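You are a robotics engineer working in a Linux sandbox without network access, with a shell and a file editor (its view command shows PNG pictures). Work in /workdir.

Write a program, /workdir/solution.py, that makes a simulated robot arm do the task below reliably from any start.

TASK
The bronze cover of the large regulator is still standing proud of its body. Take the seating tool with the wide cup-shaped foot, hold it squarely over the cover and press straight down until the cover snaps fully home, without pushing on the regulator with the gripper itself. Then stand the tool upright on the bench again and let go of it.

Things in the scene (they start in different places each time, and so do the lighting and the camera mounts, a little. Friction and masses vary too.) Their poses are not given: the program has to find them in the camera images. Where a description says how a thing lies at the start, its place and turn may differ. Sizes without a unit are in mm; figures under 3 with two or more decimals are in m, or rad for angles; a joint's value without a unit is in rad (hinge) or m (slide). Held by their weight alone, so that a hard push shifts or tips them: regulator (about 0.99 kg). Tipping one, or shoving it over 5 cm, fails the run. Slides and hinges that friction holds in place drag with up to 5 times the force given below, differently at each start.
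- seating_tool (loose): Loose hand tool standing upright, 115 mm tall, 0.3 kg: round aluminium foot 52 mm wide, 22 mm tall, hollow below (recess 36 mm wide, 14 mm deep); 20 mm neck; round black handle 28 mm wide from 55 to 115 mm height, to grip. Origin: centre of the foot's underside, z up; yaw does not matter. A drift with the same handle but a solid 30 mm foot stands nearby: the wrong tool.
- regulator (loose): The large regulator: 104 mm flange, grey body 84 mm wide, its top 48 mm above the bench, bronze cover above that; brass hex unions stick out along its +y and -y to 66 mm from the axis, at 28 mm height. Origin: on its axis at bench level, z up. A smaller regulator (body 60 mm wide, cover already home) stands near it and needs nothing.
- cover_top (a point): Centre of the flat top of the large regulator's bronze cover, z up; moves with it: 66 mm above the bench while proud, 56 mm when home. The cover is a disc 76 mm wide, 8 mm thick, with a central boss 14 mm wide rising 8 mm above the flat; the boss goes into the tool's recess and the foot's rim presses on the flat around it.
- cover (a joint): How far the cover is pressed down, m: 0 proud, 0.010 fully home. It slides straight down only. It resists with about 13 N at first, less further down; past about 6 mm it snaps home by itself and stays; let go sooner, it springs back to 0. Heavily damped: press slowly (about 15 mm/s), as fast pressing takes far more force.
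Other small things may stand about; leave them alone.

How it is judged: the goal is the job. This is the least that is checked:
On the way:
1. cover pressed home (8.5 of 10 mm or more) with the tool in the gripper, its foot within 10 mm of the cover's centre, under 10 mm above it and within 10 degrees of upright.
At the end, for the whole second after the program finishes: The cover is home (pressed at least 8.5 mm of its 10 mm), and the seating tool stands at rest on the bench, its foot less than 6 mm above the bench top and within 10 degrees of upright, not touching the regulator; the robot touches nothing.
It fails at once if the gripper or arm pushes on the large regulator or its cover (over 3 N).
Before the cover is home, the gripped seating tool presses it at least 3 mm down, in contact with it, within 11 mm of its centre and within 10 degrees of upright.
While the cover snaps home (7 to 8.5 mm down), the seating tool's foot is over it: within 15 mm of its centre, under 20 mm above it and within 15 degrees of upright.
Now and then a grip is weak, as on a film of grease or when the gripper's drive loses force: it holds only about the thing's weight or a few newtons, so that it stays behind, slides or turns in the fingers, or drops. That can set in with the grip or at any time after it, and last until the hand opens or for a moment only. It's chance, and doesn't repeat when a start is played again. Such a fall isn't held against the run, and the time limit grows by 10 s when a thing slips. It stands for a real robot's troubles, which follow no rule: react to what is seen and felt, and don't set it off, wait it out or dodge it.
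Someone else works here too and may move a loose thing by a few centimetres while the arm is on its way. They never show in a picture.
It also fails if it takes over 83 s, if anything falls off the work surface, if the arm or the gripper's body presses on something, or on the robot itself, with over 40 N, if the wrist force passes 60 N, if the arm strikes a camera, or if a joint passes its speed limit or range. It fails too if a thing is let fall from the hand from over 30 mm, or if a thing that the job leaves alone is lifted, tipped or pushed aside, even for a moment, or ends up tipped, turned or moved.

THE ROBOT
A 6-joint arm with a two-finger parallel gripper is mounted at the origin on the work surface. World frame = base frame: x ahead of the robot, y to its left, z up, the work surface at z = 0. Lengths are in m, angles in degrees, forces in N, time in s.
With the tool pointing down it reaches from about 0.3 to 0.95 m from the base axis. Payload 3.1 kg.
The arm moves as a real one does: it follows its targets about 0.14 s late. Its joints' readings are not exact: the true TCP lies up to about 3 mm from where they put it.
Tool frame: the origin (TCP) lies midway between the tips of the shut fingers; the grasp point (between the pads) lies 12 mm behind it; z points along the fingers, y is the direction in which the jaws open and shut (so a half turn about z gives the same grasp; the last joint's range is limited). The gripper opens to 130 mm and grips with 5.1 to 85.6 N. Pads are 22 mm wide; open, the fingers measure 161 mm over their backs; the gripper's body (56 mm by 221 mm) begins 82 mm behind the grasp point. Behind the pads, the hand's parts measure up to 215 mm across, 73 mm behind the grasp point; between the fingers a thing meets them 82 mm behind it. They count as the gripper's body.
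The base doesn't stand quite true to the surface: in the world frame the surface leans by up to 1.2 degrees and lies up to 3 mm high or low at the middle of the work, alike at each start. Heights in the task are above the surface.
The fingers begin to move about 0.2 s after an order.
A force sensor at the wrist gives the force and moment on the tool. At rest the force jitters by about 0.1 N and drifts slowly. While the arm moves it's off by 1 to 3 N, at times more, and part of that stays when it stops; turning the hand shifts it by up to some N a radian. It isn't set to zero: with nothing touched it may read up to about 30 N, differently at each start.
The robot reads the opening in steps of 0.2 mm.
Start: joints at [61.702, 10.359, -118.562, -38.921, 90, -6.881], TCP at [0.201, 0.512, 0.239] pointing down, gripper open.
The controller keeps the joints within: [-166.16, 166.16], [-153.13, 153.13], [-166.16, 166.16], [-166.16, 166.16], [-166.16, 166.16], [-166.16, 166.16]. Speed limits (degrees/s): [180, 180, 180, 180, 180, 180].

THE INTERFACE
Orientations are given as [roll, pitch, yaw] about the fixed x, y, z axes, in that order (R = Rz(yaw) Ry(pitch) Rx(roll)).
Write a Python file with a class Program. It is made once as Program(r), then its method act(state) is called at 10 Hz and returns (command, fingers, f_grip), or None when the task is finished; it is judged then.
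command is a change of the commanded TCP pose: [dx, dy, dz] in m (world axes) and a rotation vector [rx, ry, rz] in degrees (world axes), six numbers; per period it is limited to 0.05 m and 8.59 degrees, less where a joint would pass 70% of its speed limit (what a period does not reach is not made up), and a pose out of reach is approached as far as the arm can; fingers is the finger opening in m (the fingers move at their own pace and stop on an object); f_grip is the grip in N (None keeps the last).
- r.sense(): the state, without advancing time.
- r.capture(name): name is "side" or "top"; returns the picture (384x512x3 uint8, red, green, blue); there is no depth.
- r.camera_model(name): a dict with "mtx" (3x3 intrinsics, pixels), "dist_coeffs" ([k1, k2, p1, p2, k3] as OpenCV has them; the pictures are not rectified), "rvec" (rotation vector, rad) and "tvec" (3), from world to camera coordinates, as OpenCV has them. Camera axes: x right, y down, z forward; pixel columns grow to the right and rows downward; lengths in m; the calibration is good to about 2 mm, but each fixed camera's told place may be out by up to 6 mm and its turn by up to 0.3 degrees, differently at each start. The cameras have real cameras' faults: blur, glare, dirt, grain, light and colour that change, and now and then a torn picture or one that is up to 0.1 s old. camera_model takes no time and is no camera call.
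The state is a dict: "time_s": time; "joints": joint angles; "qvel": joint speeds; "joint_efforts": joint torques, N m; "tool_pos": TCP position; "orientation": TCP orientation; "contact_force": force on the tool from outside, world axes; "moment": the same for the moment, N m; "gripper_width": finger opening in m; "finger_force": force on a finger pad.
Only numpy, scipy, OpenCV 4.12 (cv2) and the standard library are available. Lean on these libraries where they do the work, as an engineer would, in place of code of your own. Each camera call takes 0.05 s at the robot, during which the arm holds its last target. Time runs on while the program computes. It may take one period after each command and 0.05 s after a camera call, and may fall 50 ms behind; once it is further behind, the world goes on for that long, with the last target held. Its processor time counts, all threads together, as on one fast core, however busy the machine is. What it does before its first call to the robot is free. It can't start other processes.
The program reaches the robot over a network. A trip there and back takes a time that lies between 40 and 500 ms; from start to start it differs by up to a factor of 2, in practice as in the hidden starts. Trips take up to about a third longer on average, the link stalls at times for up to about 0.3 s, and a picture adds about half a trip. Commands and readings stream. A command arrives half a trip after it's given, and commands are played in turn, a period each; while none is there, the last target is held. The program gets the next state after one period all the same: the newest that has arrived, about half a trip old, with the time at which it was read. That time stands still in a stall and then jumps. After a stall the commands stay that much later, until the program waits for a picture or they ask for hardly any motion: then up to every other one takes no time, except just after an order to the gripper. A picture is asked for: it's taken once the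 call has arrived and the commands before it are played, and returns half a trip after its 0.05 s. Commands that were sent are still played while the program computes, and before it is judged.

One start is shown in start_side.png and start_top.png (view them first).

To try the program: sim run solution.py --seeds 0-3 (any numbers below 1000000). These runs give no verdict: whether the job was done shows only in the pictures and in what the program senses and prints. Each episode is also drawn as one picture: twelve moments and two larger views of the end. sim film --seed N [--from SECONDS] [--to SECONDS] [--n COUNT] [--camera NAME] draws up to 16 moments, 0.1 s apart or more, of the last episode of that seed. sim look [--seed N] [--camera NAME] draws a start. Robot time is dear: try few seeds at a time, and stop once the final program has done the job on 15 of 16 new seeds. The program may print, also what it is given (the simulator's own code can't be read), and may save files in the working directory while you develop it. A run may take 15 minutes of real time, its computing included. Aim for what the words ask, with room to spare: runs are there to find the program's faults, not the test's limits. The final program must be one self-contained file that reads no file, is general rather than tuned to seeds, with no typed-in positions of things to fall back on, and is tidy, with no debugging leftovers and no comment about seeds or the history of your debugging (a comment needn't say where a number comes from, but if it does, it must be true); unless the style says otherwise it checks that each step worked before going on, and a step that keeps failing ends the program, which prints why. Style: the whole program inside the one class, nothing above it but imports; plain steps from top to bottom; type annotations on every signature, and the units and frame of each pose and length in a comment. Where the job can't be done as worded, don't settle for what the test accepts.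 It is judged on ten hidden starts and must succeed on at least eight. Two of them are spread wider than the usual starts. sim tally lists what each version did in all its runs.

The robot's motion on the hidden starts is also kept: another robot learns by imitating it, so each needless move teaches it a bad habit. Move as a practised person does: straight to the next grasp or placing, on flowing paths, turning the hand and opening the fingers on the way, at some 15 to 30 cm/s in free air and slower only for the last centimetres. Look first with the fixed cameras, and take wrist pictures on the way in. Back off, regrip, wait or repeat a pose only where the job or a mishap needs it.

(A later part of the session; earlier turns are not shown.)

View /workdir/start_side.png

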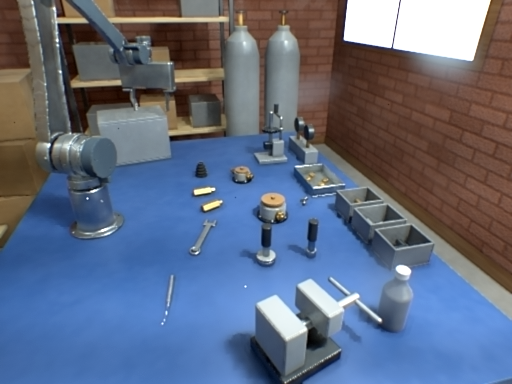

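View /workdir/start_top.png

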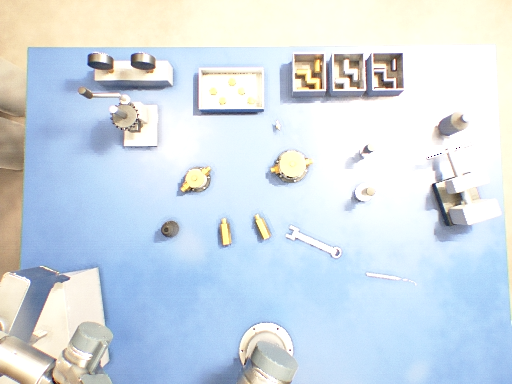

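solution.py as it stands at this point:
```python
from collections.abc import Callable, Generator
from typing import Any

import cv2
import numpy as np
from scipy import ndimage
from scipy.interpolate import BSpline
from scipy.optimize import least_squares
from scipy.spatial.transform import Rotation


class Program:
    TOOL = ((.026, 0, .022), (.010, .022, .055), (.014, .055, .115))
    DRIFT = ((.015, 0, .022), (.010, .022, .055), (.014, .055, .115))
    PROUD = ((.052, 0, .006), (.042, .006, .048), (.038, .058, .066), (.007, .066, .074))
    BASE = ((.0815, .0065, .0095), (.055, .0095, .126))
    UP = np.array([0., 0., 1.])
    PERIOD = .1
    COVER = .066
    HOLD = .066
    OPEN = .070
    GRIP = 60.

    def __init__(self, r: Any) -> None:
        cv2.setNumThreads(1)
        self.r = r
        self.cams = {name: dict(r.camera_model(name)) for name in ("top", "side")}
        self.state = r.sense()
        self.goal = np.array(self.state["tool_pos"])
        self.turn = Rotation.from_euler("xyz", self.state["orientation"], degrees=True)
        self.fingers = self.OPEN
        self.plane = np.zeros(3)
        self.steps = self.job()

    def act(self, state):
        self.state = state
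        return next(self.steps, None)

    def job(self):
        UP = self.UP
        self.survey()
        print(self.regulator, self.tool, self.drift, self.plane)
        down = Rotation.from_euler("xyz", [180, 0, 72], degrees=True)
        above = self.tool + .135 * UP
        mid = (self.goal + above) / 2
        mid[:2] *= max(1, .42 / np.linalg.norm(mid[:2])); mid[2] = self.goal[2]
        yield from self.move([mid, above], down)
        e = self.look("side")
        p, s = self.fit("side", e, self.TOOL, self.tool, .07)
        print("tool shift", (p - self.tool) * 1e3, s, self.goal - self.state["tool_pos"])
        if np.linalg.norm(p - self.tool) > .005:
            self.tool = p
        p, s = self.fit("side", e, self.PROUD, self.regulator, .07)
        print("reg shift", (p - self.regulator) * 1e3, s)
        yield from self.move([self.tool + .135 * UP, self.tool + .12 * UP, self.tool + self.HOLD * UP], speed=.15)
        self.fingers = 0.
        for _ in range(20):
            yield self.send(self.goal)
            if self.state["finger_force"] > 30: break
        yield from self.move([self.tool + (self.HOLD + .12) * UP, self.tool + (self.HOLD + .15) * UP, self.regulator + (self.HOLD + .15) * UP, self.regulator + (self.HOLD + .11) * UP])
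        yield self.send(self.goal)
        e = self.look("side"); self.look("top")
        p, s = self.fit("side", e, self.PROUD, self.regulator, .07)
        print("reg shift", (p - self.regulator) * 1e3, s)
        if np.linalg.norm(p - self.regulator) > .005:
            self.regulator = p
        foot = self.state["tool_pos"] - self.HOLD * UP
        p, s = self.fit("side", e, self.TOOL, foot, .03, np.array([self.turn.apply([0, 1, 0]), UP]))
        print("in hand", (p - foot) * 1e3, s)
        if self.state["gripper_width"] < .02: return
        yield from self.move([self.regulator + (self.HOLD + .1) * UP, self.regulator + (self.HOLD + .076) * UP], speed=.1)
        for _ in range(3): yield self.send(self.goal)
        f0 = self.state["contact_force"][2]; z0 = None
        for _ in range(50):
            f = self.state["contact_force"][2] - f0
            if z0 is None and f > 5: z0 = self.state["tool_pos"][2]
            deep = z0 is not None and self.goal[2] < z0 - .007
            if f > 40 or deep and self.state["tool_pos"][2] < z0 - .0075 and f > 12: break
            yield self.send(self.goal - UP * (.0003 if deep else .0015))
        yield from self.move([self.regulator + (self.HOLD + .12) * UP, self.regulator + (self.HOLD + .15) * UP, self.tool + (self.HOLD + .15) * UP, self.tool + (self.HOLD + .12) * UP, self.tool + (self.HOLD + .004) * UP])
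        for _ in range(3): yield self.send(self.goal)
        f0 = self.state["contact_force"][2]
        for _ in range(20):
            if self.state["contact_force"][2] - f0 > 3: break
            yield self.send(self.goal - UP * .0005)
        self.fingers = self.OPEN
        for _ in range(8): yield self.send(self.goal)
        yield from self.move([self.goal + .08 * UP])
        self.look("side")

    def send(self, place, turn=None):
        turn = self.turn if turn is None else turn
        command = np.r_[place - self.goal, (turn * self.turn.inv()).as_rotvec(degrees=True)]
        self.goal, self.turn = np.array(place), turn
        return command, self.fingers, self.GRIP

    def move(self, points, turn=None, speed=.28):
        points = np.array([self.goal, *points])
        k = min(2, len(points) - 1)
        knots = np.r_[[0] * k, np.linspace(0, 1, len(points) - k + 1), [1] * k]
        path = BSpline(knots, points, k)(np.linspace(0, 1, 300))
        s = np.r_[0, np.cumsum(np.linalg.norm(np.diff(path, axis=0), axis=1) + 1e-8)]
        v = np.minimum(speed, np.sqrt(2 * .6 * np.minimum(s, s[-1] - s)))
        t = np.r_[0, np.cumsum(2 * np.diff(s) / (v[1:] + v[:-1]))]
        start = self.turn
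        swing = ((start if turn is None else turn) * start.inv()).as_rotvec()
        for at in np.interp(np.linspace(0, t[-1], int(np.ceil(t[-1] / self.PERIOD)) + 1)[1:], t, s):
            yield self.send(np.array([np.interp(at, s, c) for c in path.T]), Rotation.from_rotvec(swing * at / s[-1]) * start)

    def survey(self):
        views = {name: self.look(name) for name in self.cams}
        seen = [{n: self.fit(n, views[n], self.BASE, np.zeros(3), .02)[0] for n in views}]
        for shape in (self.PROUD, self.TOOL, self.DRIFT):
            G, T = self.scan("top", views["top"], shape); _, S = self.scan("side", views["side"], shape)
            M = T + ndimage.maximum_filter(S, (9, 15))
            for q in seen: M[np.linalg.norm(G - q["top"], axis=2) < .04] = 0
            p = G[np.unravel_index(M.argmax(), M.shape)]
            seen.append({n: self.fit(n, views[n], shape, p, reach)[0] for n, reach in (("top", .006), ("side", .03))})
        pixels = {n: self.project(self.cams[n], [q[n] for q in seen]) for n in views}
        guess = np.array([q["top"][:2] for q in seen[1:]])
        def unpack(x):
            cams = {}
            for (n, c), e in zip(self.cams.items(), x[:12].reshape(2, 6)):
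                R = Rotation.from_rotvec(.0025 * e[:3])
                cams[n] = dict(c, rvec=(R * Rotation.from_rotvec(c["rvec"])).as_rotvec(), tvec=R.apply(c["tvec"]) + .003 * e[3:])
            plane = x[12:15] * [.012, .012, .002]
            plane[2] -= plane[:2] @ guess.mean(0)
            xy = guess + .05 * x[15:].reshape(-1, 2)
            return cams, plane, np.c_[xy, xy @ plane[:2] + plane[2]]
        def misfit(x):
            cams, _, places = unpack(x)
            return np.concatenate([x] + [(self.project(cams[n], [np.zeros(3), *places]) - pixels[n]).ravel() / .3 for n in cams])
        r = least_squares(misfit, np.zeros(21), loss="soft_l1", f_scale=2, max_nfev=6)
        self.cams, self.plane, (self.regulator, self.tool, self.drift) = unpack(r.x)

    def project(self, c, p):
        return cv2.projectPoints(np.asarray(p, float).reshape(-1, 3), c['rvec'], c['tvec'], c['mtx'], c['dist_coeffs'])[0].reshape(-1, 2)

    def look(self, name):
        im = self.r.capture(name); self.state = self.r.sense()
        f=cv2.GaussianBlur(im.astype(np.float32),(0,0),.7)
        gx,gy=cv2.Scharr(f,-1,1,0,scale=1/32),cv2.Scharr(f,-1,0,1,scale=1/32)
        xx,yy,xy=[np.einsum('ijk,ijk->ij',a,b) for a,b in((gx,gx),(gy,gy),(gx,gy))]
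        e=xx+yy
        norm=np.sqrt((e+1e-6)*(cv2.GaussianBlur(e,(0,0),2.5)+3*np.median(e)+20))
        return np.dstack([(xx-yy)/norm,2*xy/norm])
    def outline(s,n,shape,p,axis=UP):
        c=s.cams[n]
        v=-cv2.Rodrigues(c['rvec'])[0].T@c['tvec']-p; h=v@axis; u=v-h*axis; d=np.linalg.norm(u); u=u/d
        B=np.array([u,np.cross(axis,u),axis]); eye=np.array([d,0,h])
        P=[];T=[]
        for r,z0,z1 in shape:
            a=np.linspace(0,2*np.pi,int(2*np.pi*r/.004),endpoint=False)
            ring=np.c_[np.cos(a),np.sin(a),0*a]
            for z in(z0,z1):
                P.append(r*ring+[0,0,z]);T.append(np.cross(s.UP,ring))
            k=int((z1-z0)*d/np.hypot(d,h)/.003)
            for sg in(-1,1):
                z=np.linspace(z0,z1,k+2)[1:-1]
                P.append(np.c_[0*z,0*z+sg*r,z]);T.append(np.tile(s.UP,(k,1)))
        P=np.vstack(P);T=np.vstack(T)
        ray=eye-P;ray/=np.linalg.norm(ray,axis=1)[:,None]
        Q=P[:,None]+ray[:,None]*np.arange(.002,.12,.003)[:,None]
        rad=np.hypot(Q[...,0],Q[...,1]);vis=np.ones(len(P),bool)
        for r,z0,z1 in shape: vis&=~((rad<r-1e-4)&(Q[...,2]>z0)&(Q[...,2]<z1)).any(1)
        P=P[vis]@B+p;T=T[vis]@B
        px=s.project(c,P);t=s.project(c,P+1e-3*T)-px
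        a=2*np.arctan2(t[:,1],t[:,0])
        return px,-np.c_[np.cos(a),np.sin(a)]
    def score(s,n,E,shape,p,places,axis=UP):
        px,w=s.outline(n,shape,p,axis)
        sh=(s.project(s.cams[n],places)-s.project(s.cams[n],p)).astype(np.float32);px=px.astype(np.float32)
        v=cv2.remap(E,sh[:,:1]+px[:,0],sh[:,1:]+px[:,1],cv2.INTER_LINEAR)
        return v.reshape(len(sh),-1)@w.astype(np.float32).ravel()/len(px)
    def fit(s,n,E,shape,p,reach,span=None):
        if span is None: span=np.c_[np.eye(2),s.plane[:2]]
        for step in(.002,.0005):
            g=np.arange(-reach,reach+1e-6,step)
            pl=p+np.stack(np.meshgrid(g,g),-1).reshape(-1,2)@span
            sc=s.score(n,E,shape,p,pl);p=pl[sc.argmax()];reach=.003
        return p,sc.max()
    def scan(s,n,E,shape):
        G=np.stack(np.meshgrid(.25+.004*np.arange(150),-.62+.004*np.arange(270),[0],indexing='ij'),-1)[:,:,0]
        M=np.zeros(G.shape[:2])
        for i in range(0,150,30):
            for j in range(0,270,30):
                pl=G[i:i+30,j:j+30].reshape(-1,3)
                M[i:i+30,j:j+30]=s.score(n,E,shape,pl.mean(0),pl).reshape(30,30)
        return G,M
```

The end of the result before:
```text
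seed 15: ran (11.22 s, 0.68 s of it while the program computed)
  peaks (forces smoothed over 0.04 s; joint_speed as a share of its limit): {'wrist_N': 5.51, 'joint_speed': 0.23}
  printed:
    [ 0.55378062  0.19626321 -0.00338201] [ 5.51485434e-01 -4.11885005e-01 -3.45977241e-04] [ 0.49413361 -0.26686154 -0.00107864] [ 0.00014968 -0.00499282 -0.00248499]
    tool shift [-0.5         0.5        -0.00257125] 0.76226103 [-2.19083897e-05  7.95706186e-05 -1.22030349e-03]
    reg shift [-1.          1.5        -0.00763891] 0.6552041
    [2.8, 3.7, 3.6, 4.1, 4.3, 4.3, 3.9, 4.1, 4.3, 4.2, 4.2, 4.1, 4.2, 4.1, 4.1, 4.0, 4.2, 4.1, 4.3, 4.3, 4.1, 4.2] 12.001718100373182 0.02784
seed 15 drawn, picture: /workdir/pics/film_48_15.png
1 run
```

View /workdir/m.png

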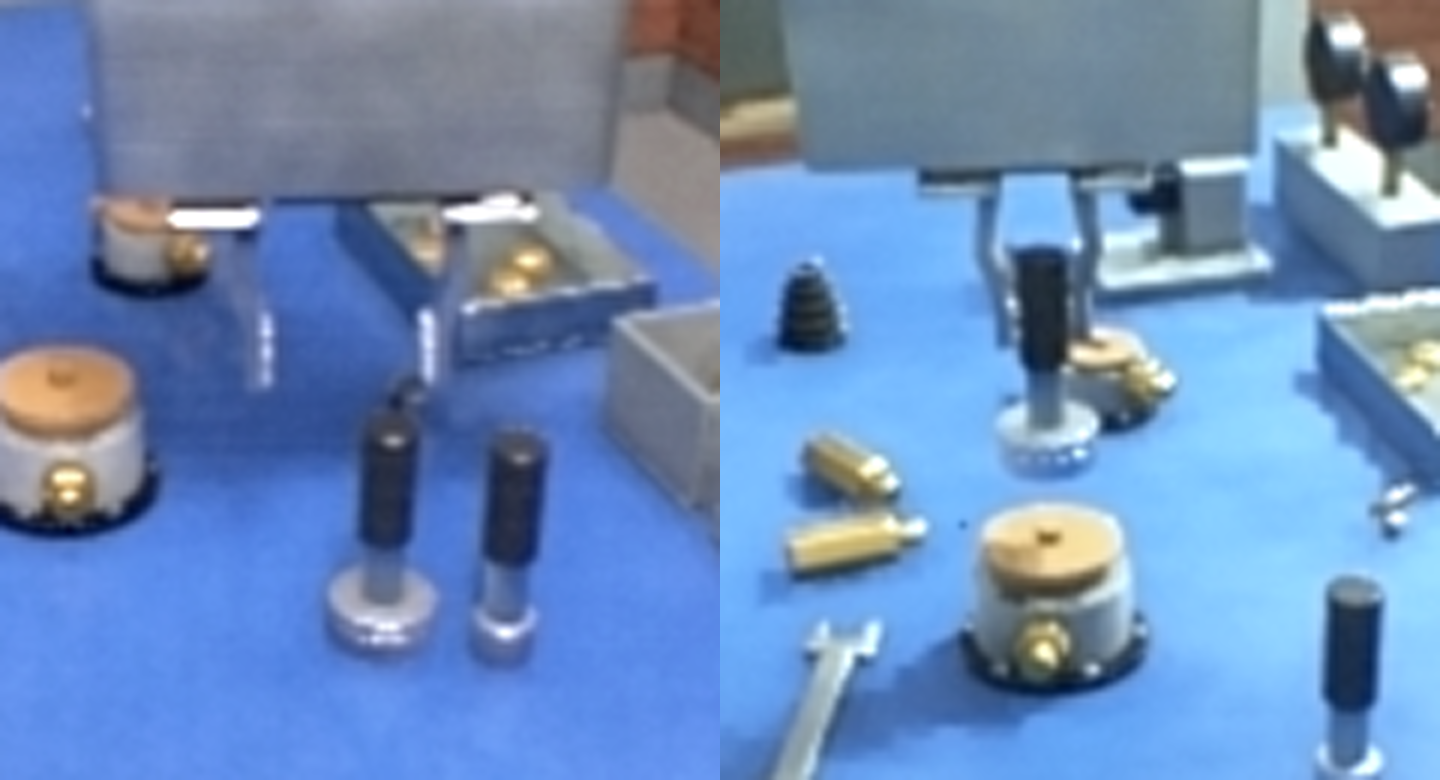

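```bash
cd /workdir; cat > solution.py <<'E'
from collections.abc import Callable, Generator, Sequence
from itertools import product
from typing import Any

import cv2
import numpy as np
from scipy import ndimage
from scipy.interpolate import BSpline
from scipy.optimize import least_squares, minimize
from scipy.spatial.transform import Rotation


class Program:
    """Press the large regulator's cover home with the seating tool, then put the tool back.

    Unless a comment says otherwise, lengths are in m, places and directions in the world
    frame, attitudes [roll, pitch, yaw] and other angles in degrees, forces in N, times in s.
    A thing's place is the centre of its underside. Steps are generators that yield one
    order per control period and return whether they worked.
    """

    Order = tuple[np.ndarray, float, float]
    Step = Generator[Order, None, bool]
    Motion = Generator[Order, None, None]
    Shape = tuple[tuple[float, float, float], ...]

    # Stacks of cylinders, (radius, bottom, top) in m along the thing's own axis.
    TOOL = ((0.026, 0.0, 0.022), (0.010, 0.022, 0.055), (0.014, 0.055, 0.115))
    DRIFT = ((0.015, 0.0, 0.022), (0.010, 0.022, 0.055), (0.014, 0.055, 0.115))
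    REGULATOR = ((0.052, 0.0, 0.006), (0.042, 0.006, 0.048),
                 (0.038, 0.058, 0.066), (0.007, 0.066, 0.074))
    ROBOT_BASE = ((0.0815, 0.0065, 0.0095), (0.055, 0.0095, 0.126))

    UP = np.array([0.0, 0.0, 1.0])
    PERIOD = 0.1                # s
    PROUD, HOME = 0.066, 0.056  # m, the cover's flat above the bench
    HOLD = 0.066                # m, TCP above the tool's foot for gripping
    CLEAR = 0.135               # m, TCP above the tool's foot with the fingers clear of it
    CARRY = 0.102               # m, the tool's foot above the bench while carried
    DROOP = 7.4                 # degrees by which a lying tool slopes down to its handle
    OPEN = 0.060                # m, finger opening
    GRIP = 20.0                 # N; ample for the press, yet the handle slides in a hard knock
    TRIES = 5

    def __init__(self, r: Any) -> None:
        cv2.setNumThreads(1)
        self.r = r
        self.cameras = {name: r.camera_model(name) for name in ("top", "side")}
        self.state = r.sense()
        self.goal = np.array(self.state["tool_pos"])         # commanded TCP place
        self.attitude = np.array(self.state["orientation"])  # commanded TCP attitude
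        self.attitude[0] %= 360
        self.start = self.goal.copy()
        self.fingers, self.grip = self.OPEN, self.GRIP
        self.plane = np.zeros(3)    # the bench is z = plane . (x, y, 1)
        self.regulator, self.tool, self.drift = np.full((3, 3), np.nan)  # places, once seen
        self.stands: list[np.ndarray] = []  # places on the bench where the tool has stood
        self.hold = self.HOLD       # TCP above the foot of the gripped tool
        self.empty = 0.0            # vertical force reading with an empty hand
        self.pressed = False        # the cover has been pressed, so it may be home
        self.seated = False         # the cover has been felt to be home
        self.orders = self.job()

    def act(self, state: dict) -> Order | None:
        self.state = state
        try:
            return next(self.orders, None)
        except RuntimeError as reason:
            print(f"Stopped: {reason}")
            return None

    # ---------------------------------------------------------------- the job

    def job(self) -> Motion:
        if not any(self.survey() for _ in range(self.TRIES)):
            raise RuntimeError("the cameras do not show the regulator and both tools")
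        for _ in range(self.TRIES):
            held = yield from self.take_tool()
            if held and not self.seated:
                held = (yield from self.hold_over_cover()) and (yield from self.seat_cover())
            if held:
                yield from self.put_back()
            yield from self.let_go()
            yield from self.find_tool()
            if self.seated and self.apart(self.tool, self.regulator) > 0.095:
                print("Done: the cover is home and the tool stands on the bench")
                return
            print("The grip did not hold: taking the tool again")
        raise RuntimeError("the tool keeps being missed or slipping")

    def take_tool(self) -> Step:
        """Go over the standing tool, see whether it has been moved, and grip its handle."""
        attitude = self.grasp_attitude(self.tool)
        if self.apart(self.goal, self.tool) > 0.03:
            yield from self.travel(self.tool + self.CLEAR * self.UP, attitude)
            yield from self.find_tool()
            attitude = self.grasp_attitude(self.tool)
        above = self.tool + self.CLEAR * self.UP
        if np.abs(attitude - self.attitude).max() > 1:
            yield from self.move([above], attitude)
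        self.empty = self.state["contact_force"][2]
        way = [above, above - 0.012 * self.UP, self.tool + self.HOLD * self.UP]
        if not (yield from self.move(way, speed=0.15, until=lambda: self.push() > 8)):
            return False
        self.stands.append(self.on_bench(self.tool))
        return (yield from self.close_hand(self.GRIP))

    def hold_over_cover(self) -> Step:
        """Carry the tool over the cover; see that the regulator and the tool are in place."""
        if not (yield from self.carry(self.regulator + self.CARRY * self.UP)):
            return False
        for _ in range(self.TRIES):
            edges = self.look("side")
            if self.lost():
                return False
            slid = self.slid(edges)
            if slid > 0.010:
                self.hold += slid
                yield from self.set_down(self.regulator[2] + self.PROUD)
                return False
            place = self.track(edges, self.REGULATOR, self.regulator, 0.006)
            if place is not None:
                self.regulator = place
                return True
        yield from self.put_back()
        yield from self.let_go()
        raise RuntimeError("the regulator cannot be seen under the tool")

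    def seat_cover(self) -> Step:
        """Lower the tool on to the cover and press; grip afresh if the handle slides."""
        touch = self.regulator + (self.PROUD + self.HOLD) * self.UP  # TCP at first contact
        way = [touch + height * self.UP for height in (0.032, 0.024, 0.007)]
        yield from self.move(way, speed=0.10, end_speed=0.015, until=self.upset)
        for _ in range(3):
            self.seated = yield from self.press(touch[2])
            if self.seated or self.lost():
                return self.seated
            print("The handle slid through the fingers: gripping it afresh")
            yield from self.open_hand()
            yield from self.move([touch])
            if not (yield from self.close_hand(2 * self.GRIP)):
                return False
        yield from self.put_back()
        yield from self.let_go()
        raise RuntimeError("the cover does not go home")

    def press(self, touch: float) -> Step:
        """Press straight down to the cover's stop; touch is the TCP height of first contact.

        The cover is home once it has resisted, snapped away from the foot and met it again,
        or once it bears a lasting force that is well above its resistance.
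        """
        careful, self.pressed = self.pressed, True
        peak, snapped, soft_at = 0.0, False, self.state["time_s"]
        while not self.lost() and self.state["tool_pos"][2] > touch - 0.015:
            height, push, now = self.state["tool_pos"][2], self.push(), self.state["time_s"]
            if peak <= 3 < push:
                touch = height
            peak = max(peak, push)
            snapped |= peak > 7 and push < 0 and height < touch - 0.006
            if push < 18:
                soft_at = now
            if (snapped and push > 1) or now - soft_at > 0.5:
                hold = height - self.regulator[2] - self.HOME
                if abs(hold - self.hold) > 0.005:
                    self.hold = hold
                return True
            brisk = not careful and push < 18 and self.goal[2] > max(touch, height) - 0.0085
            speed = 0.015 if brisk else 0.004 if push < 20 else 0.0  # m/s
            yield self.order(self.goal - speed * self.PERIOD * self.UP)
        return False

    def put_back(self) -> Motion:
        """Set the tool down at a place where it has stood before."""
        stand = self.free_stand()
        self.grip = self.GRIP
        yield from self.carry(stand + 0.002 * self.UP, self.grasp_attitude(stand))
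        if self.apart(self.goal, stand) < 0.01:
            yield from self.set_down(stand[2])

    def let_go(self) -> Motion:
        """Open the hand and raise it clear of the handle."""
        yield from self.open_hand()
        rise = self.support(self.tool)[2] + self.CLEAR - self.goal[2]
        if rise > 0.001:
            yield from self.move([self.goal + rise * self.UP])

    def find_tool(self) -> Motion:
        """See the tool standing near where it should be; else search, and stand it up."""
        for _ in range(self.TRIES):
            for _ in range(2):
                place = self.track(self.look("side"), self.TOOL, self.support(self.tool), 0.003)
                if place is not None:
                    self.tool = place
                    return
            print("The tool is not where it should be: searching the bench")
            bearing = min(self.bearing(self.tool) + 50, self.bearing(self.start))
            aside = np.hypot(*self.start[:2]) * self.direction(bearing) + self.start[2] * self.UP
            way = [np.r_[self.goal[:2], aside[2]], aside]
            yield from self.move(way, np.array([180, 0, np.clip(self.attitude[2], -60, 90)]))
            self.tool, heading = self.search()
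            if heading is None:
                return
            print("The tool has fallen over: standing it up")
            yield from self.stand_up(heading)
        raise RuntimeError("the tool cannot be stood up")

    def stand_up(self, heading: float) -> Motion:
        """Grip the lying tool with the hand leaning over its end, and swing it upright."""
        along = 0.082  # m from the foot to the grasp point
        grasp = self.tool + along * self.direction(heading, -self.DROOP) + 0.004 * self.UP
        stand = self.free_stand()
        plans = []
        for lean, half_turns, swing in product((48, 38, 28), (-1, 0, 1), range(-90, 91, 30)):
            sign, yaw = (-1 if half_turns else 1), heading + 180 * half_turns
            low = np.array([180, sign * lean, yaw])                             # at the grasp
            high = np.array([180, sign * (lean - 90 - self.DROOP), yaw + swing])  # at the stand
            pick = grasp + self.rotation(low).apply([0, 0, 0.012])
            put = stand + (self.rotation(high) * self.rotation(low).inv()).apply(pick - self.tool)
            twist = max(abs(low[2] - self.bearing(pick)), abs(high[2] - self.bearing(put)))
            # Fingers that point away from the base bring the wrist down towards the bench.
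            outward = abs(high[1]) * np.cos(np.radians(heading + swing - self.bearing(put)))
            room = min(self.room(pick, low), self.room(put, high), 0.015)
            if twist < 145 and outward < 40 and room > 0:
                effort = abs(yaw - self.attitude[2]) / 2 + abs(swing) - 2 * lean
                plans.append((effort - 1e4 * room, pick, low, put, high))
        if not plans:
            raise RuntimeError("the fallen tool lies where the hand cannot get at it")
        _, pick, low, put, high = min(plans, key=lambda plan: plan[0])

        near = pick - self.rotation(low).apply([0, 0, 0.04])
        yield from self.travel(near + 0.11 * self.UP, low)
        self.empty = self.state["contact_force"][2]
        yield from self.move([near, pick], speed=0.10, until=lambda: self.push() > 12)
        held = yield from self.close_hand(3 * self.GRIP)
        yield from self.move([pick + 0.19 * self.UP])
        if held and (yield from self.move([put + 0.13 * self.UP], high, until=self.lost)):
            yield from self.move([put + 0.006 * self.UP], speed=0.12, until=self.lost)
            self.hold, self.grip = put[2] - stand[2], self.GRIP
            self.empty = self.state["contact_force"][2] + 3  # the tool weighs 3 N
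            yield from self.set_down(stand[2])
            yield from self.open_hand()
            back = self.goal - self.rotation(high).apply([0, 0, 0.05])
            yield from self.move([back, back + 0.06 * self.UP])
            self.tool = stand
        yield from self.open_hand()

    # ---------------------------------------------------------------- handling

    def carry(self, place: np.ndarray, attitude: np.ndarray | None = None) -> Step:
        """Bring the tool's foot to a place: up, across and down in one rounded path."""
        end = place + self.hold * self.UP
        for extra in (0.0, 0.03):  # m of added height, after a bump on the way
            across = (end - self.goal) * [1, 1, 0]
            share = (self.drift - self.goal) @ across / (across @ across + 1e-9)
            over_drift = 0 < share < 1 and self.apart(self.goal + share * across, self.drift) < 0.06
            height, bend = (0.150, 0.05) if over_drift else (self.CARRY, 0.08)
            level = self.regulator[2] + height + extra + self.hold
            first, last = np.r_[self.goal[:2], level], np.r_[end[:2], level]
            lead = across * min(0.5, 0.12 / (np.linalg.norm(across) + 1e-9))
            way = [first - min(bend, level - self.goal[2]) * self.UP, first, first + lead,
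                   last - lead, last, last - min(bend, level - end[2]) * self.UP, end]
            if (yield from self.move(way, attitude, until=self.upset, turn_across=True)):
                return True
            if self.lost() or self.apart(self.goal, end) < 0.01:
                return not self.lost()
        raise RuntimeError("the carried tool keeps meeting something")

    def set_down(self, height: float) -> Motion:
        """Lower the tool until a surface at about this height takes its weight."""
        rest = np.r_[self.goal[:2], height + self.hold]  # TCP with the foot on the surface
        if self.goal[2] > rest[2] + 0.007:
            yield from self.move([rest + 0.005 * self.UP], speed=0.05, until=self.upset)
        while not self.lost() and self.push() < 0.5 and self.goal[2] > rest[2] - 0.015:
            yield self.order(self.goal - 0.005 * self.PERIOD * self.UP)

    def close_hand(self, grip: float) -> Step:
        """Shut the fingers and feel whether the handle is between them."""
        self.fingers, self.grip, self.hold = 0.0, grip, self.HOLD
        readings = [self.state["contact_force"][2]]
        for _ in range(25):
            yield self.order(self.goal)
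            width = self.state["gripper_width"]
            if width > 0.04:
                readings.append(self.state["contact_force"][2])
            elif width < 0.022 or (width < 0.031 and self.state["finger_force"] > 0.5):
                break
        self.empty = float(np.median(readings[-4:]))
        return 0.022 < self.state["gripper_width"] < 0.031

    def open_hand(self) -> Motion:
        self.fingers = self.OPEN
        for _ in range(30):
            if self.state["gripper_width"] > 0.036:
                return
            yield self.order(self.goal)
        raise RuntimeError("the fingers do not open")

    def push(self) -> float:
        """Upward force on the hand: about -3 N while the tool hangs in it."""
        return float(self.state["contact_force"][2] - self.empty)

    def lost(self) -> bool:
        """Whether the tool has left the fingers; until then its place follows the hand."""
        if self.state["gripper_width"] < 0.018:
            return True
        self.tool = self.state["tool_pos"] - self.hold * self.UP
        return False

    def upset(self) -> bool:
        """Whether the tool is lost, or has met something while it is not being lifted."""
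        rising = self.goal[2] > self.state["tool_pos"][2] - 0.006
        return self.lost() or (self.push() > 8 and not rising)

    def free_stand(self) -> np.ndarray:
        """The roomiest place at which the tool has stood, kept clear of the regulator."""
        stand = max(self.stands, key=lambda place: min(
            self.apart(place, self.drift), self.apart(place, self.regulator) - 0.05, 0.08))
        spread = max(1.0, 0.105 / self.apart(stand, self.regulator))
        return self.on_bench(self.regulator + spread * (stand - self.regulator))

    def grasp_attitude(self, place: np.ndarray) -> np.ndarray:
        """Hand pointing down, turned no more than it needs for room round a tool at place."""
        yaws = self.attitude[2] + np.array(sorted(range(-180, 181, 10), key=abs))
        options = [np.array([180, 0, yaw]) for yaw in yaws if -95 < yaw < 105]
        return max(options, key=lambda a: min(self.room(place + self.HOLD * self.UP, a), 0.012))

    def room(self, tcp: np.ndarray, attitude: np.ndarray) -> float:
        """Least gap between the open hand at this pose and the drift or the regulator."""
        ring = np.array([self.direction(angle) for angle in range(0, 360, 15)])
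        points = np.vstack([
            place + radius * ring + z * self.UP
            for place, shape in ((self.drift, self.DRIFT), (self.regulator, self.REGULATOR))
            for radius, bottom, top in shape for z in np.linspace(bottom, top, 5)])
        local = self.rotation(attitude).inv().apply(points - tcp)
        # The fingers and the body as boxes in the tool frame: centre and half sizes.
        boxes = (([0, 0, -0.043], [0.013, self.OPEN / 2 + 0.022, 0.043]),
                 ([0, 0, -0.165], [0.030, 0.111, 0.080]))
        return min(np.linalg.norm(np.maximum(np.abs(local - centre) - half, 0), axis=1).min()
                   for centre, half in boxes)

    # ---------------------------------------------------------------- motion

    def travel(self, place: np.ndarray, attitude: np.ndarray) -> Motion:
        """Take the empty hand to a pose, staying high and away from the robot's base."""
        middle = (self.goal + place) / 2
        if self.apart(self.goal, place) > 0.3:
            middle[:2] *= max(1.0, 0.42 / np.hypot(*middle[:2]))
        middle[2] = max(self.goal[2], place[2])
        yield from self.move([middle, place], attitude)

    def move(self, way: Sequence[np.ndarray], attitude: np.ndarray | None = None,
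             speed: float = 0.28, end_speed: float = 0.0,
             until: Callable[[], bool] | None = None, turn_across: bool = False) -> Step:
        """Follow a spline that rounds the TCP places in way; False if until cuts it short.

        Speeds are in m/s. The hand turns evenly along the path or, with turn_across,
        only as it moves sideways.
        """
        acceleration, turn_rate = 0.7, 70.0  # m/s^2, degrees/s
        points = np.array([self.goal, *way])
        degree = min(2, len(way))
        knots = np.r_[[0] * degree, np.linspace(0, 1, len(points) - degree + 1), [1] * degree]
        spline, u = BSpline(knots, points, degree), np.linspace(0, 1, 300)
        path, slope = spline(u), spline(u, 1)
        strides = np.diff(path, axis=0, prepend=path[:1])
        length = np.cumsum(np.linalg.norm(strides, axis=1) + 1e-8)
        share = np.cumsum(np.hypot(*strides.T[:2]) + 1e-8) if turn_across else length
        turn = np.zeros(3) if attitude is None else attitude - self.attitude
        poses = np.c_[path, self.attitude + np.outer(share / share[-1], turn)]

        curvature = (np.linalg.norm(np.cross(slope, spline(u, 2)), axis=1)
                     / (np.linalg.norm(slope, axis=1) ** 3 + 1e-9))
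        squared = np.clip(1.5 * acceleration / (curvature + 1e-9), 0.04 ** 2, speed ** 2)
        squared[0], squared[-1] = 0.0, end_speed ** 2
        ramp = 2 * acceleration * length
        squared = np.minimum(np.minimum.accumulate(squared - ramp) + ramp,
                             np.minimum.accumulate((squared + ramp)[::-1])[::-1] - ramp)
        speeds = np.sqrt(np.maximum(squared, 0))
        times = np.r_[0, np.cumsum(np.maximum(
            2 * np.diff(length) / (speeds[1:] + speeds[:-1]),
            np.linalg.norm(np.diff(poses[:, 3:], axis=0), axis=1) / turn_rate))]

        for time in np.linspace(0, times[-1], int(np.ceil(times[-1] / self.PERIOD)) + 1)[1:]:
            if until is not None and until():
                return False
            pose = np.array([np.interp(time, times, column) for column in poses.T])
            yield self.order(pose[:3], pose[3:])
        return True

    def order(self, place: np.ndarray, attitude: np.ndarray | None = None) -> Order:
        """The order that takes the commanded TCP pose to this one."""
        attitude = self.attitude if attitude is None else attitude
        turn = self.rotation(attitude) * self.rotation(self.attitude).inv()
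        command = np.r_[place - self.goal, turn.as_rotvec(degrees=True)]
        self.goal, self.attitude = place, attitude
        return command, self.fingers, self.grip

    # ---------------------------------------------------------------- seeing

    def survey(self) -> bool:
        """Find the regulator, the tool and the drift with both cameras."""
        views = {name: self.look(name) for name in self.cameras}
        grid = self.bench_grid()
        # The side camera's error lets it place a thing some cells from where the top one does.
        regulator, tool, drift = [
            self.scan("top", views["top"], shape, grid)
            + ndimage.maximum_filter(self.scan("side", views["side"], shape, grid), (9, 15))
            for shape in (self.REGULATOR, self.TOOL, self.DRIFT)]
        # Both tools have the same handle: share the two best matches out by their feet.
        wide, narrow = self.peaks(np.maximum(tool, drift), 2)
        if tool[wide] + drift[narrow] < tool[narrow] + drift[wide]:
            wide, narrow = narrow, wide
        things = ((self.ROBOT_BASE, np.zeros(3), 0.018),
                  (self.REGULATOR, grid[self.peaks(regulator, 1)[0]], 0.006),
                  (self.TOOL, grid[wide], 0.006), (self.DRIFT, grid[narrow], 0.006))
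        seen: dict[str, list[np.ndarray]] = {"top": [], "side": []}
        for shape, place, reach in things:
            top, top_score = self.fit("top", views["top"], shape, place, reach)
            side, side_score = self.fit("side", views["side"], shape, place, 0.03)
            if top_score + side_score < 0.8:
                return False
            seen["top"].append(top)
            seen["side"].append(side)
        self.adjust(seen)
        self.stands.append(self.tool)
        return True

    def adjust(self, seen: dict[str, list[np.ndarray]]) -> None:
        """Correct the cameras, the bench plane and the places so that both views agree.

        seen holds where each camera puts the robot's base, regulator, tool and drift.
        Each unknown is scaled by its expected error, so it is also its own misfit.
        """
        pixels = {name: self.project(self.cameras[name], np.array(seen[name])) for name in seen}
        rough = np.array(seen["top"])[1:, :2]

        def unpack(x: np.ndarray) -> tuple[dict, np.ndarray, np.ndarray]:
            cameras = {}
            for (name, told), error in zip(self.cameras.items(), x[:12].reshape(2, 6)):
                turn = Rotation.from_rotvec(0.0025 * error[:3])  # rad, camera frame
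                cameras[name] = dict(told, tvec=turn.apply(told["tvec"]) + 0.003 * error[3:],
                                     rvec=(turn * Rotation.from_rotvec(told["rvec"])).as_rotvec())
            plane = x[12:15] * [0.012, 0.012, 0.002]
            plane[2] -= plane[:2] @ rough.mean(axis=0)
            xy = rough + 0.05 * x[15:].reshape(3, 2)
            return cameras, plane, np.c_[xy, xy @ plane[:2] + plane[2]]

        def misfit(x: np.ndarray) -> np.ndarray:
            cameras, _, places = unpack(x)
            points = np.vstack([np.zeros(3), places])
            errors = [self.project(cameras[name], points) - pixels[name] for name in cameras]
            return np.r_[x, np.ravel(errors) / 0.3]  # pixels

        best = least_squares(misfit, np.zeros(21), loss="soft_l1", f_scale=2, max_nfev=12)
        self.cameras, self.plane, (self.regulator, self.tool, self.drift) = unpack(best.x)

    def track(self, edges: np.ndarray, shape: Shape, place: np.ndarray,
              noise: float) -> np.ndarray | None:
        """A thing's place in a side view, None if unseen; shifts below noise are ignored."""
        found, score = self.fit("side", edges, shape, place, 0.07, shun=self.drift)
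        shift = self.apart(found, place)
        if score < (0.30 if shift < 0.008 else 0.45):
            return None
        return place if shift < noise else found

    def slid(self, edges: np.ndarray) -> float:
        """How far the tool has slid down in the fingers, by a side view."""
        drops, sideways = np.mgrid[-0.008:0.046:0.001, -0.005:0.0055:0.001].reshape(2, -1)
        foot = self.goal - self.hold * self.UP
        places = foot + np.c_[sideways, np.zeros_like(drops), -drops]
        scores = self.score("side", edges, self.TOOL, foot, places)
        clear = scores.max() > scores[drops <= 0.010].max() + 0.08
        return float(drops[scores.argmax()]) if clear else 0.0

    def search(self) -> tuple[np.ndarray, float | None]:
        """The tool's place and, if it lies, the heading from its foot to its handle."""
        grid = self.bench_grid()
        for _ in range(3):
            views = {name: self.look(name) for name in self.cameras}
            standing = sum(self.scan(name, views[name], self.TOOL, grid) for name in views)
            standing[np.linalg.norm(grid - self.drift, axis=2) < 0.035] = 0
            finds = []
            for place in (grid[self.peaks(standing, 1)[0]], self.support(self.regulator)):
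                place, score = self.fit("top", views["top"], self.TOOL, place, 0.02)
                score += self.fit("side", views["side"], self.TOOL, place, 0.004)[1]
                finds.append((score, place, None))
            if max(find[0] for find in finds) < 1.4:
                finds += self.lying_matches(views, grid)
            score, place, heading = max(finds, key=lambda find: find[0])
            if score > 1.0:
                return place, heading
        raise RuntimeError("the tool is nowhere to be seen")

    def lying_matches(self, views: dict[str, np.ndarray],
                      grid: np.ndarray) -> list[tuple[float, np.ndarray, float]]:
        """The best matches for the tool on its side, as (score, place, heading)."""
        rise = 0.0286 * self.UP  # from the bench to the centre of the lying tool's foot
        rough = []
        for heading in range(-180, 180, 12):
            axis = self.direction(heading, -self.DROOP)
            scores = self.scan("top", views["top"], self.TOOL, grid + rise, axis)
            rough += [np.r_[1000 * grid[cell][:2], heading] for cell in self.peaks(scores, 3)]

        def mismatch(pose: np.ndarray) -> float:  # x and y in mm, heading
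            place = self.on_bench(pose[:2] / 1000) + rise
            axis = self.direction(pose[2], -self.DROOP)
            return -sum(self.score(name, views[name], self.TOOL, place, place, axis)[0]
                        for name in views)

        matches = []
        for pose in sorted(rough, key=mismatch)[:4]:
            options = {"initial_simplex": pose + 3 * np.eye(4, 3, -1), "maxfev": 60}
            best = minimize(mismatch, pose, method="Nelder-Mead", options=options)
            matches.append((-best.fun, self.on_bench(best.x[:2] / 1000) + rise, best.x[2]))
        return matches

    def scan(self, name: str, edges: np.ndarray, shape: Shape, grid: np.ndarray,
             axis: np.ndarray = UP) -> np.ndarray:
        """A shape's score at each place of a grid, with one outline for each patch of it."""
        scores = np.zeros(grid.shape[:2])
        for i, j in product(range(0, grid.shape[0], 30), range(0, grid.shape[1], 30)):
            patch = grid[i:i + 30, j:j + 30]
            found = self.score(name, edges, shape, patch.mean(axis=(0, 1)), patch, axis)
            scores[i:i + 30, j:j + 30] = found.reshape(patch.shape[:2])
        return scores

    def fit(self, name: str, edges: np.ndarray, shape: Shape, place: np.ndarray, reach: float,
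            shun: np.ndarray | None = None) -> tuple[np.ndarray, float]:
        """Best place and score of an upright shape within reach of place, and not at shun."""
        along_bench = np.c_[np.eye(2), self.plane[:2]]
        for span, step in ((reach, 0.002), (0.003, 0.0005)):
            shifts = np.mgrid[-span:span + 1e-6:step, -span:span + 1e-6:step].reshape(2, -1).T
            places = place + shifts @ along_bench
            scores = self.score(name, edges, shape, place, places)
            if shun is not None:
                scores[np.linalg.norm(places - shun, axis=1) < 0.038] = -1
            place = places[scores.argmax()]
        return place, float(scores.max())

    def score(self, name: str, edges: np.ndarray, shape: Shape, centre: np.ndarray,
              places: np.ndarray, axis: np.ndarray = UP) -> np.ndarray:
        """How well edges follow a shape's outline at places near centre: about 1 at best."""
        camera = self.cameras[name]
        pixels, normals = self.outline(camera, shape, centre, axis)
        shifts = np.float32(self.project(camera, places) - self.project(camera, centre))
        found = cv2.remap(edges, shifts[:, :1] + pixels[:, 0], shifts[:, 1:] + pixels[:, 1],
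                          cv2.INTER_LINEAR)
        return np.einsum("ij,j->i", found.reshape(len(shifts), -1), normals.ravel()) / len(pixels)

    def outline(self, camera: dict, shape: Shape, place: np.ndarray,
                axis: np.ndarray) -> tuple[np.ndarray, np.ndarray]:
        """Pixels along a shape's visible edges, and their normals coded as in look."""
        eye = -cv2.Rodrigues(camera["rvec"])[0].T @ camera["tvec"] - place
        flank = np.cross(axis, eye)
        flank /= np.linalg.norm(flank)
        frame = np.array([np.cross(flank, axis), flank, axis])  # x towards the camera, z the axis
        eye = frame @ eye
        points, tangents = [], []
        for radius, bottom, top in shape:
            angles = np.linspace(0, 2 * np.pi, int(2 * np.pi * radius / 0.004), endpoint=False)
            ring = np.c_[np.cos(angles), np.sin(angles), np.zeros_like(angles)]
            for z in (bottom, top):
                points.append(radius * ring + [0, 0, z])
                tangents.append(ring[:, [1, 0, 2]] * [-1, 1, 0])
            count = int((top - bottom) * eye[0] / np.linalg.norm(eye) / 0.003)
            for y in (-radius, radius):
                points.append(np.linspace([0, y, bottom], [0, y, top], count + 2)[1:-1])
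                tangents.append(np.tile(self.UP, (count, 1)))
        points, tangents = np.vstack(points), np.vstack(tangents)

        rays = points[:, None] + np.outer(np.arange(0.002, 0.12, 0.003), eye / np.linalg.norm(eye))
        radii, heights = np.hypot(rays[..., 0], rays[..., 1]), rays[..., 2]
        hidden = np.any([(radii < radius - 1e-4) & (heights > bottom) & (heights < top)
                         for radius, bottom, top in shape], axis=(0, 2))
        points, tangents = place + points[~hidden] @ frame, tangents[~hidden] @ frame
        pixels = self.project(camera, points)
        along = self.project(camera, points + 0.001 * tangents) - pixels
        doubled = 2 * np.arctan2(along[:, 1], along[:, 0])  # rad
        return np.float32(pixels), np.float32(-np.c_[np.cos(doubled), np.sin(doubled)])

    def look(self, name: str) -> np.ndarray:
        """Take a picture and return its edges.

        Each pixel holds the cosine and sine of twice the edge normal's angle, so that it
        does not matter which side is brighter, weighted by strength against its surroundings.
        """
        picture = cv2.GaussianBlur(np.float32(self.r.capture(name)), (0, 0), 0.7)
        self.state = self.r.sense()
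        gx, gy = (cv2.Scharr(picture, -1, dx, 1 - dx, scale=1 / 32) for dx in (1, 0))
        xx, yy, xy = (np.einsum("ijk,ijk->ij", a, b) for a, b in ((gx, gx), (gy, gy), (gx, gy)))
        energy = xx + yy + 1e-6
        scale = np.sqrt(energy * (cv2.GaussianBlur(energy, (0, 0), 2.5) + 3 * np.median(energy) + 20))
        return np.dstack([(xx - yy) / scale, 2 * xy / scale])

    # ---------------------------------------------------------------- geometry

    def bench_grid(self) -> np.ndarray:
        """Places 4 mm apart over the bench ahead of the robot."""
        x, y = np.meshgrid(0.25 + 0.004 * np.arange(150), -0.6 + 0.004 * np.arange(270), indexing="ij")
        return np.dstack([x, y, self.plane[0] * x + self.plane[1] * y + self.plane[2]])

    def on_bench(self, place: np.ndarray) -> np.ndarray:
        """The point of the bench below a place."""
        return np.r_[place[:2], self.plane @ np.r_[place[:2], 1]]

    def support(self, place: np.ndarray) -> np.ndarray:
        """The point below a place at which a tool would stand: on the cover or the bench."""
        on_cover = self.apart(place, self.regulator) < 0.038
        return self.on_bench(place) + on_cover * (self.HOME if self.seated else self.PROUD) * self.UP

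    @staticmethod
    def peaks(scores: np.ndarray, count: int) -> list[tuple[int, int]]:
        """The cells of the highest peaks that lie more than 10 cells apart."""
        cells = np.argwhere(scores == ndimage.maximum_filter(scores, 21))
        return sorted(map(tuple, cells), key=lambda cell: -scores[cell])[:count]

    @staticmethod
    def project(camera: dict, places: np.ndarray) -> np.ndarray:
        """Pixels (column, row) of places."""
        return cv2.projectPoints(places.reshape(-1, 3), camera["rvec"], camera["tvec"],
                                 camera["mtx"], camera["dist_coeffs"])[0].reshape(-1, 2)

    @staticmethod
    def apart(a: np.ndarray, b: np.ndarray) -> float:
        """Horizontal distance between two places."""
        return float(np.hypot(*(a - b)[:2]))

    @staticmethod
    def bearing(place: np.ndarray) -> float:
        """Angle of a place about the robot's base, from the x axis."""
        return float(np.degrees(np.arctan2(place[1], place[0])))

    @staticmethod
    def direction(heading: float, elevation: float = 0.0) -> np.ndarray:
        """Unit vector at a heading from the x axis and an elevation above the horizontal."""
        a, b = np.radians([heading, elevation])
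        return np.array([np.cos(a) * np.cos(b), np.sin(a) * np.cos(b), np.sin(b)])

    @staticmethod
    def rotation(attitude: np.ndarray) -> Rotation:
        """The rotation from the tool frame to the world frame."""
        return Rotation.from_euler("xyz", attitude, degrees=True)
E
sed -i 's/s\.cams;/s.cameras;/' wrap.txt
cat > t5.py <<'E'
from solution import *
import pickle,glob,time
np.set_printoptions(precision=1,suppress=True,linewidth=200)
class R:
    def __init__(s,c,st,im): s.c,s.st,s.im=c,st,im
    def sense(s): return s.st
    def camera_model(s,n): return s.c[n]
    def capture(s,n): return s.im[n]
for f in sorted(glob.glob('data/*')):
    d=pickle.load(open(f,'rb'));r=R(d['cam'],d['st'],{n:d['im'][n][1] for n in d['im']});p=Program(r);t=time.time();ok=p.survey();t=time.time()-t
    e=p.look('side');G=p.bench_grid();S=p.scan('side',e,p.TOOL,G)
    S[(np.linalg.norm(G-p.drift,axis=2)<.038)|(np.linalg.norm(G-p.tool,axis=2)<.15)|(G[...,0]>.72)|(G[...,1]<-.48)|(G[...,1]>.35)]=0
    i=p.peaks(S,1)[0]
    print(ok,p.regulator*1e3,p.tool*1e3,p.drift*1e3,'%.2f false bench %.2f'%(t,S[i]),(G[i]-p.drift)*1e3,'cover %.2f'%p.fit('side',e,p.TOOL,p.support(p.regulator),.008)[1],p.grasp_attitude(p.tool)[2].round())
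for f in sorted(glob.glob('logs/*'))[:14]:
    L=pickle.load(open(f,'rb'));r=R(L['cam0'],L['st'][0],{n:i for n,_,i in L['im'][:2]});p=Program(r);p.survey()
    r.im['side']=L['im'][3][2];e=p.look('side');p.goal=L['im'][3][1]['tool_pos'];print(p.slid(e),end=' ')
E
OPENBLAS_NUM_THREADS=1 python3 t5.py
```

```text
True [ 583.4 -141.8   -1.7] [ 456.1 -346.5    2. ] [ 592.2 -287.7   -0.2] 0.54 false bench 0.30 [-66.2 403.7  -3.6] cover 0.10 69.0
True [633.2 142.8  -2.8] [ 575.  -290.1    1.6] [ 462.4 -291.6    2.6] 0.56 false bench 0.30 [-56.4 543.6  -4.5] cover 0.17 69.0
True [550.4 169.8  -2.8] [ 455.8 -159.7   -0.8] [ 539.4 -236.4   -1.4] 0.56 false bench 0.28 [-109.4  528.4   -0.6] cover 0.09 69.0
True [636.4  11.5  -5.3] [ 647.1 -237.7   -3.1] [ 405.9 -278.6   -0.6] 0.54 false bench 0.30 [ 8.1 38.6 -0.4] cover 0.03 69.0
True [469.8 250.4  -2.5] [ 577.1 -293.1    1. ] [ 394.  -351.     2.3] 0.54 false bench 0.32 [-52.  119.   -0.6] cover 0.11 69.0
True [468.3 -93.8  -1.7] [ 408.3 -423.6    1. ] [ 565.8 -268.6   -1. ] 0.59 false bench 0.30 [16.2 36.6 -0.3] cover 0.01 69.0
True [441.6 -32.    0.4] [ 418.4 -196.7    2.5] [ 645.  -250.9    0.7] 0.58 false bench 0.29 [-195.   502.9   -3.6] cover 0.12 69.0
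True [579.   94.2   0.8] [ 594.8 -300.6    0.1] [ 444.7 -215.7    1.9] 0.59 false bench 0.31 [13.3 47.7 -0.1] cover 0.10 69.0
True [ 503.6 -102.6   -1.1] [ 498.1 -323.8    0.8] [ 412.2 -266.3    0.8] 0.60 false bench 0.31 [ 13.8 502.3  -4.4] cover 0.09 69.0
True [447.5 328.   -2.8] [ 431.8 -263.8    0.3] [ 580.9 -233.6   -2. ] 0.60 false bench 0.30 [21.1 45.6 -0.5] cover -0.00 69.0
True [630.1 106.2  -4.1] [ 499.  -284.2    1. ] [ 410.1 -274.3    2.1] 0.59 false bench 0.30 [119.9 266.3  -3.9] cover 0.09 69.0
True [650.8 229.6  -3.6] [ 514.1 -309.2    1. ] [ 480.7 -209.5    0.5] 0.61 false bench 0.24 [-66.7 489.5  -3. ] cover 0.41 69.0
True [ 510.9 -143.9   -0.9] [ 406.9 -195.5    0.4] [ 617.2 -278.9   -1.1] 0.64 false bench 0.29 [16.8 34.9 -0.4] cover 0.07 69.0
True [638.6   3.7  -5.6] [ 517.8 -354.8    1.3] [ 593.8 -257.6   -0.8] 0.59 false bench 0.33 [-263.8   33.6    0.8] cover 0.13 69.0
True [467.3 -68.2  -2.1] [ 517.5 -456.3    3.8] [ 545.7 -256.5   -0.2] 0.60 false bench 0.30 [-91.7 584.5  -8.7] cover 0.04 69.0
True [554.  196.1  -3.3] [ 551.4 -412.    -0.2] [ 494.1 -266.9   -1. ] 0.60 false bench 0.30 [11.9 46.9 -0.2] cover 0.18 69.0
True [537.5  -9.6  -2.5] [ 636.  -151.4   -0.9] [ 441.7 -288.2    0.7] 0.62 false bench 0.35 [-75.7 472.2  -5.2] cover 0.06 69.0
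True [476.5 -61.8  -0.5] [ 567.2 -232.6   -0.7] [ 635.4 -269.3   -0.9] 0.62 false bench 0.26 [-221.4  569.3    0.6] cover 0.13 89.0
True [599.5 180.9  -4.3] [ 424.7 -365.9    1.9] [ 580.3 -216.8   -0.6] 0.63 false bench 0.38 [-146.3  500.8   -3.5] cover 0.18 69.0
True [636.5 -67.3  -2.1] [ 640.  -269.9   -1. ] [ 423.6 -225.9    0.8] 0.64 false bench 0.44 [10.4 37.9 -0.3] cover 0.13 69.0
True [634.4 131.1  -5.6] [ 419.8 -391.1    0.5] [ 586.3 -255.5   -2.2] 0.62 false bench 0.30 [-256.3   35.5    2.3] cover 0.09 69.0
True [ 620.5 -164.2    0.7] [ 488.2 -203.     1.7] [ 539.3 -299.8    0.2] 0.57 false bench 0.33 [-157.3  471.8    6.1] cover 0.03 69.0
True [579.4   6.5  -2.8] [ 564.5 -416.4    1.2] [ 481.9 -264.5   -0.1] 0.55 false bench 0.36 [ 68.1 256.5  -2.5] cover 0.01 69.0
True [649.5 174.6  -5.5] [ 524.3 -390.9    0.8] [ 429.5 -327.5    0.2] 0.57 false bench 0.29 [-123.5   75.5   -0.7] cover 0.21 69.0
True [492.5  14.8  -2.2] [ 508.9 -335.3    0.8] [ 599.  -235.5   -0.5] 0.58 false bench 0.32 [107.  531.5  -5. ] cover 0.12 69.0
True [637.9  16.6  -3.6] [ 367.9 -244.8    2.1] [ 630.1 -338.6   -0.8] 0.60 false bench 0.28 [-216.1  602.6   -1.5] cover 0.10 69.0
True [475.1  44.5  -0.9] [ 620.1 -326.2    0.6] [ 413.  -302.8    1.5] 0.64 false bench 0.34 [ 9.  38.8 -0.3] cover 0.00 69.0
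True [564.8 -31.5  -5. ] [ 391.6 -394.1    0.8] [ 639.5 -283.7   -2.8] 0.63 false bench 0.35 [-21.5 -32.3   0.6] cover 0.10 69.0
0.0 0.0 0.0 0.0 0.0 0.0 0.0 0.0 0.0 0.0 0.0 0.0 0.0 0.0
```

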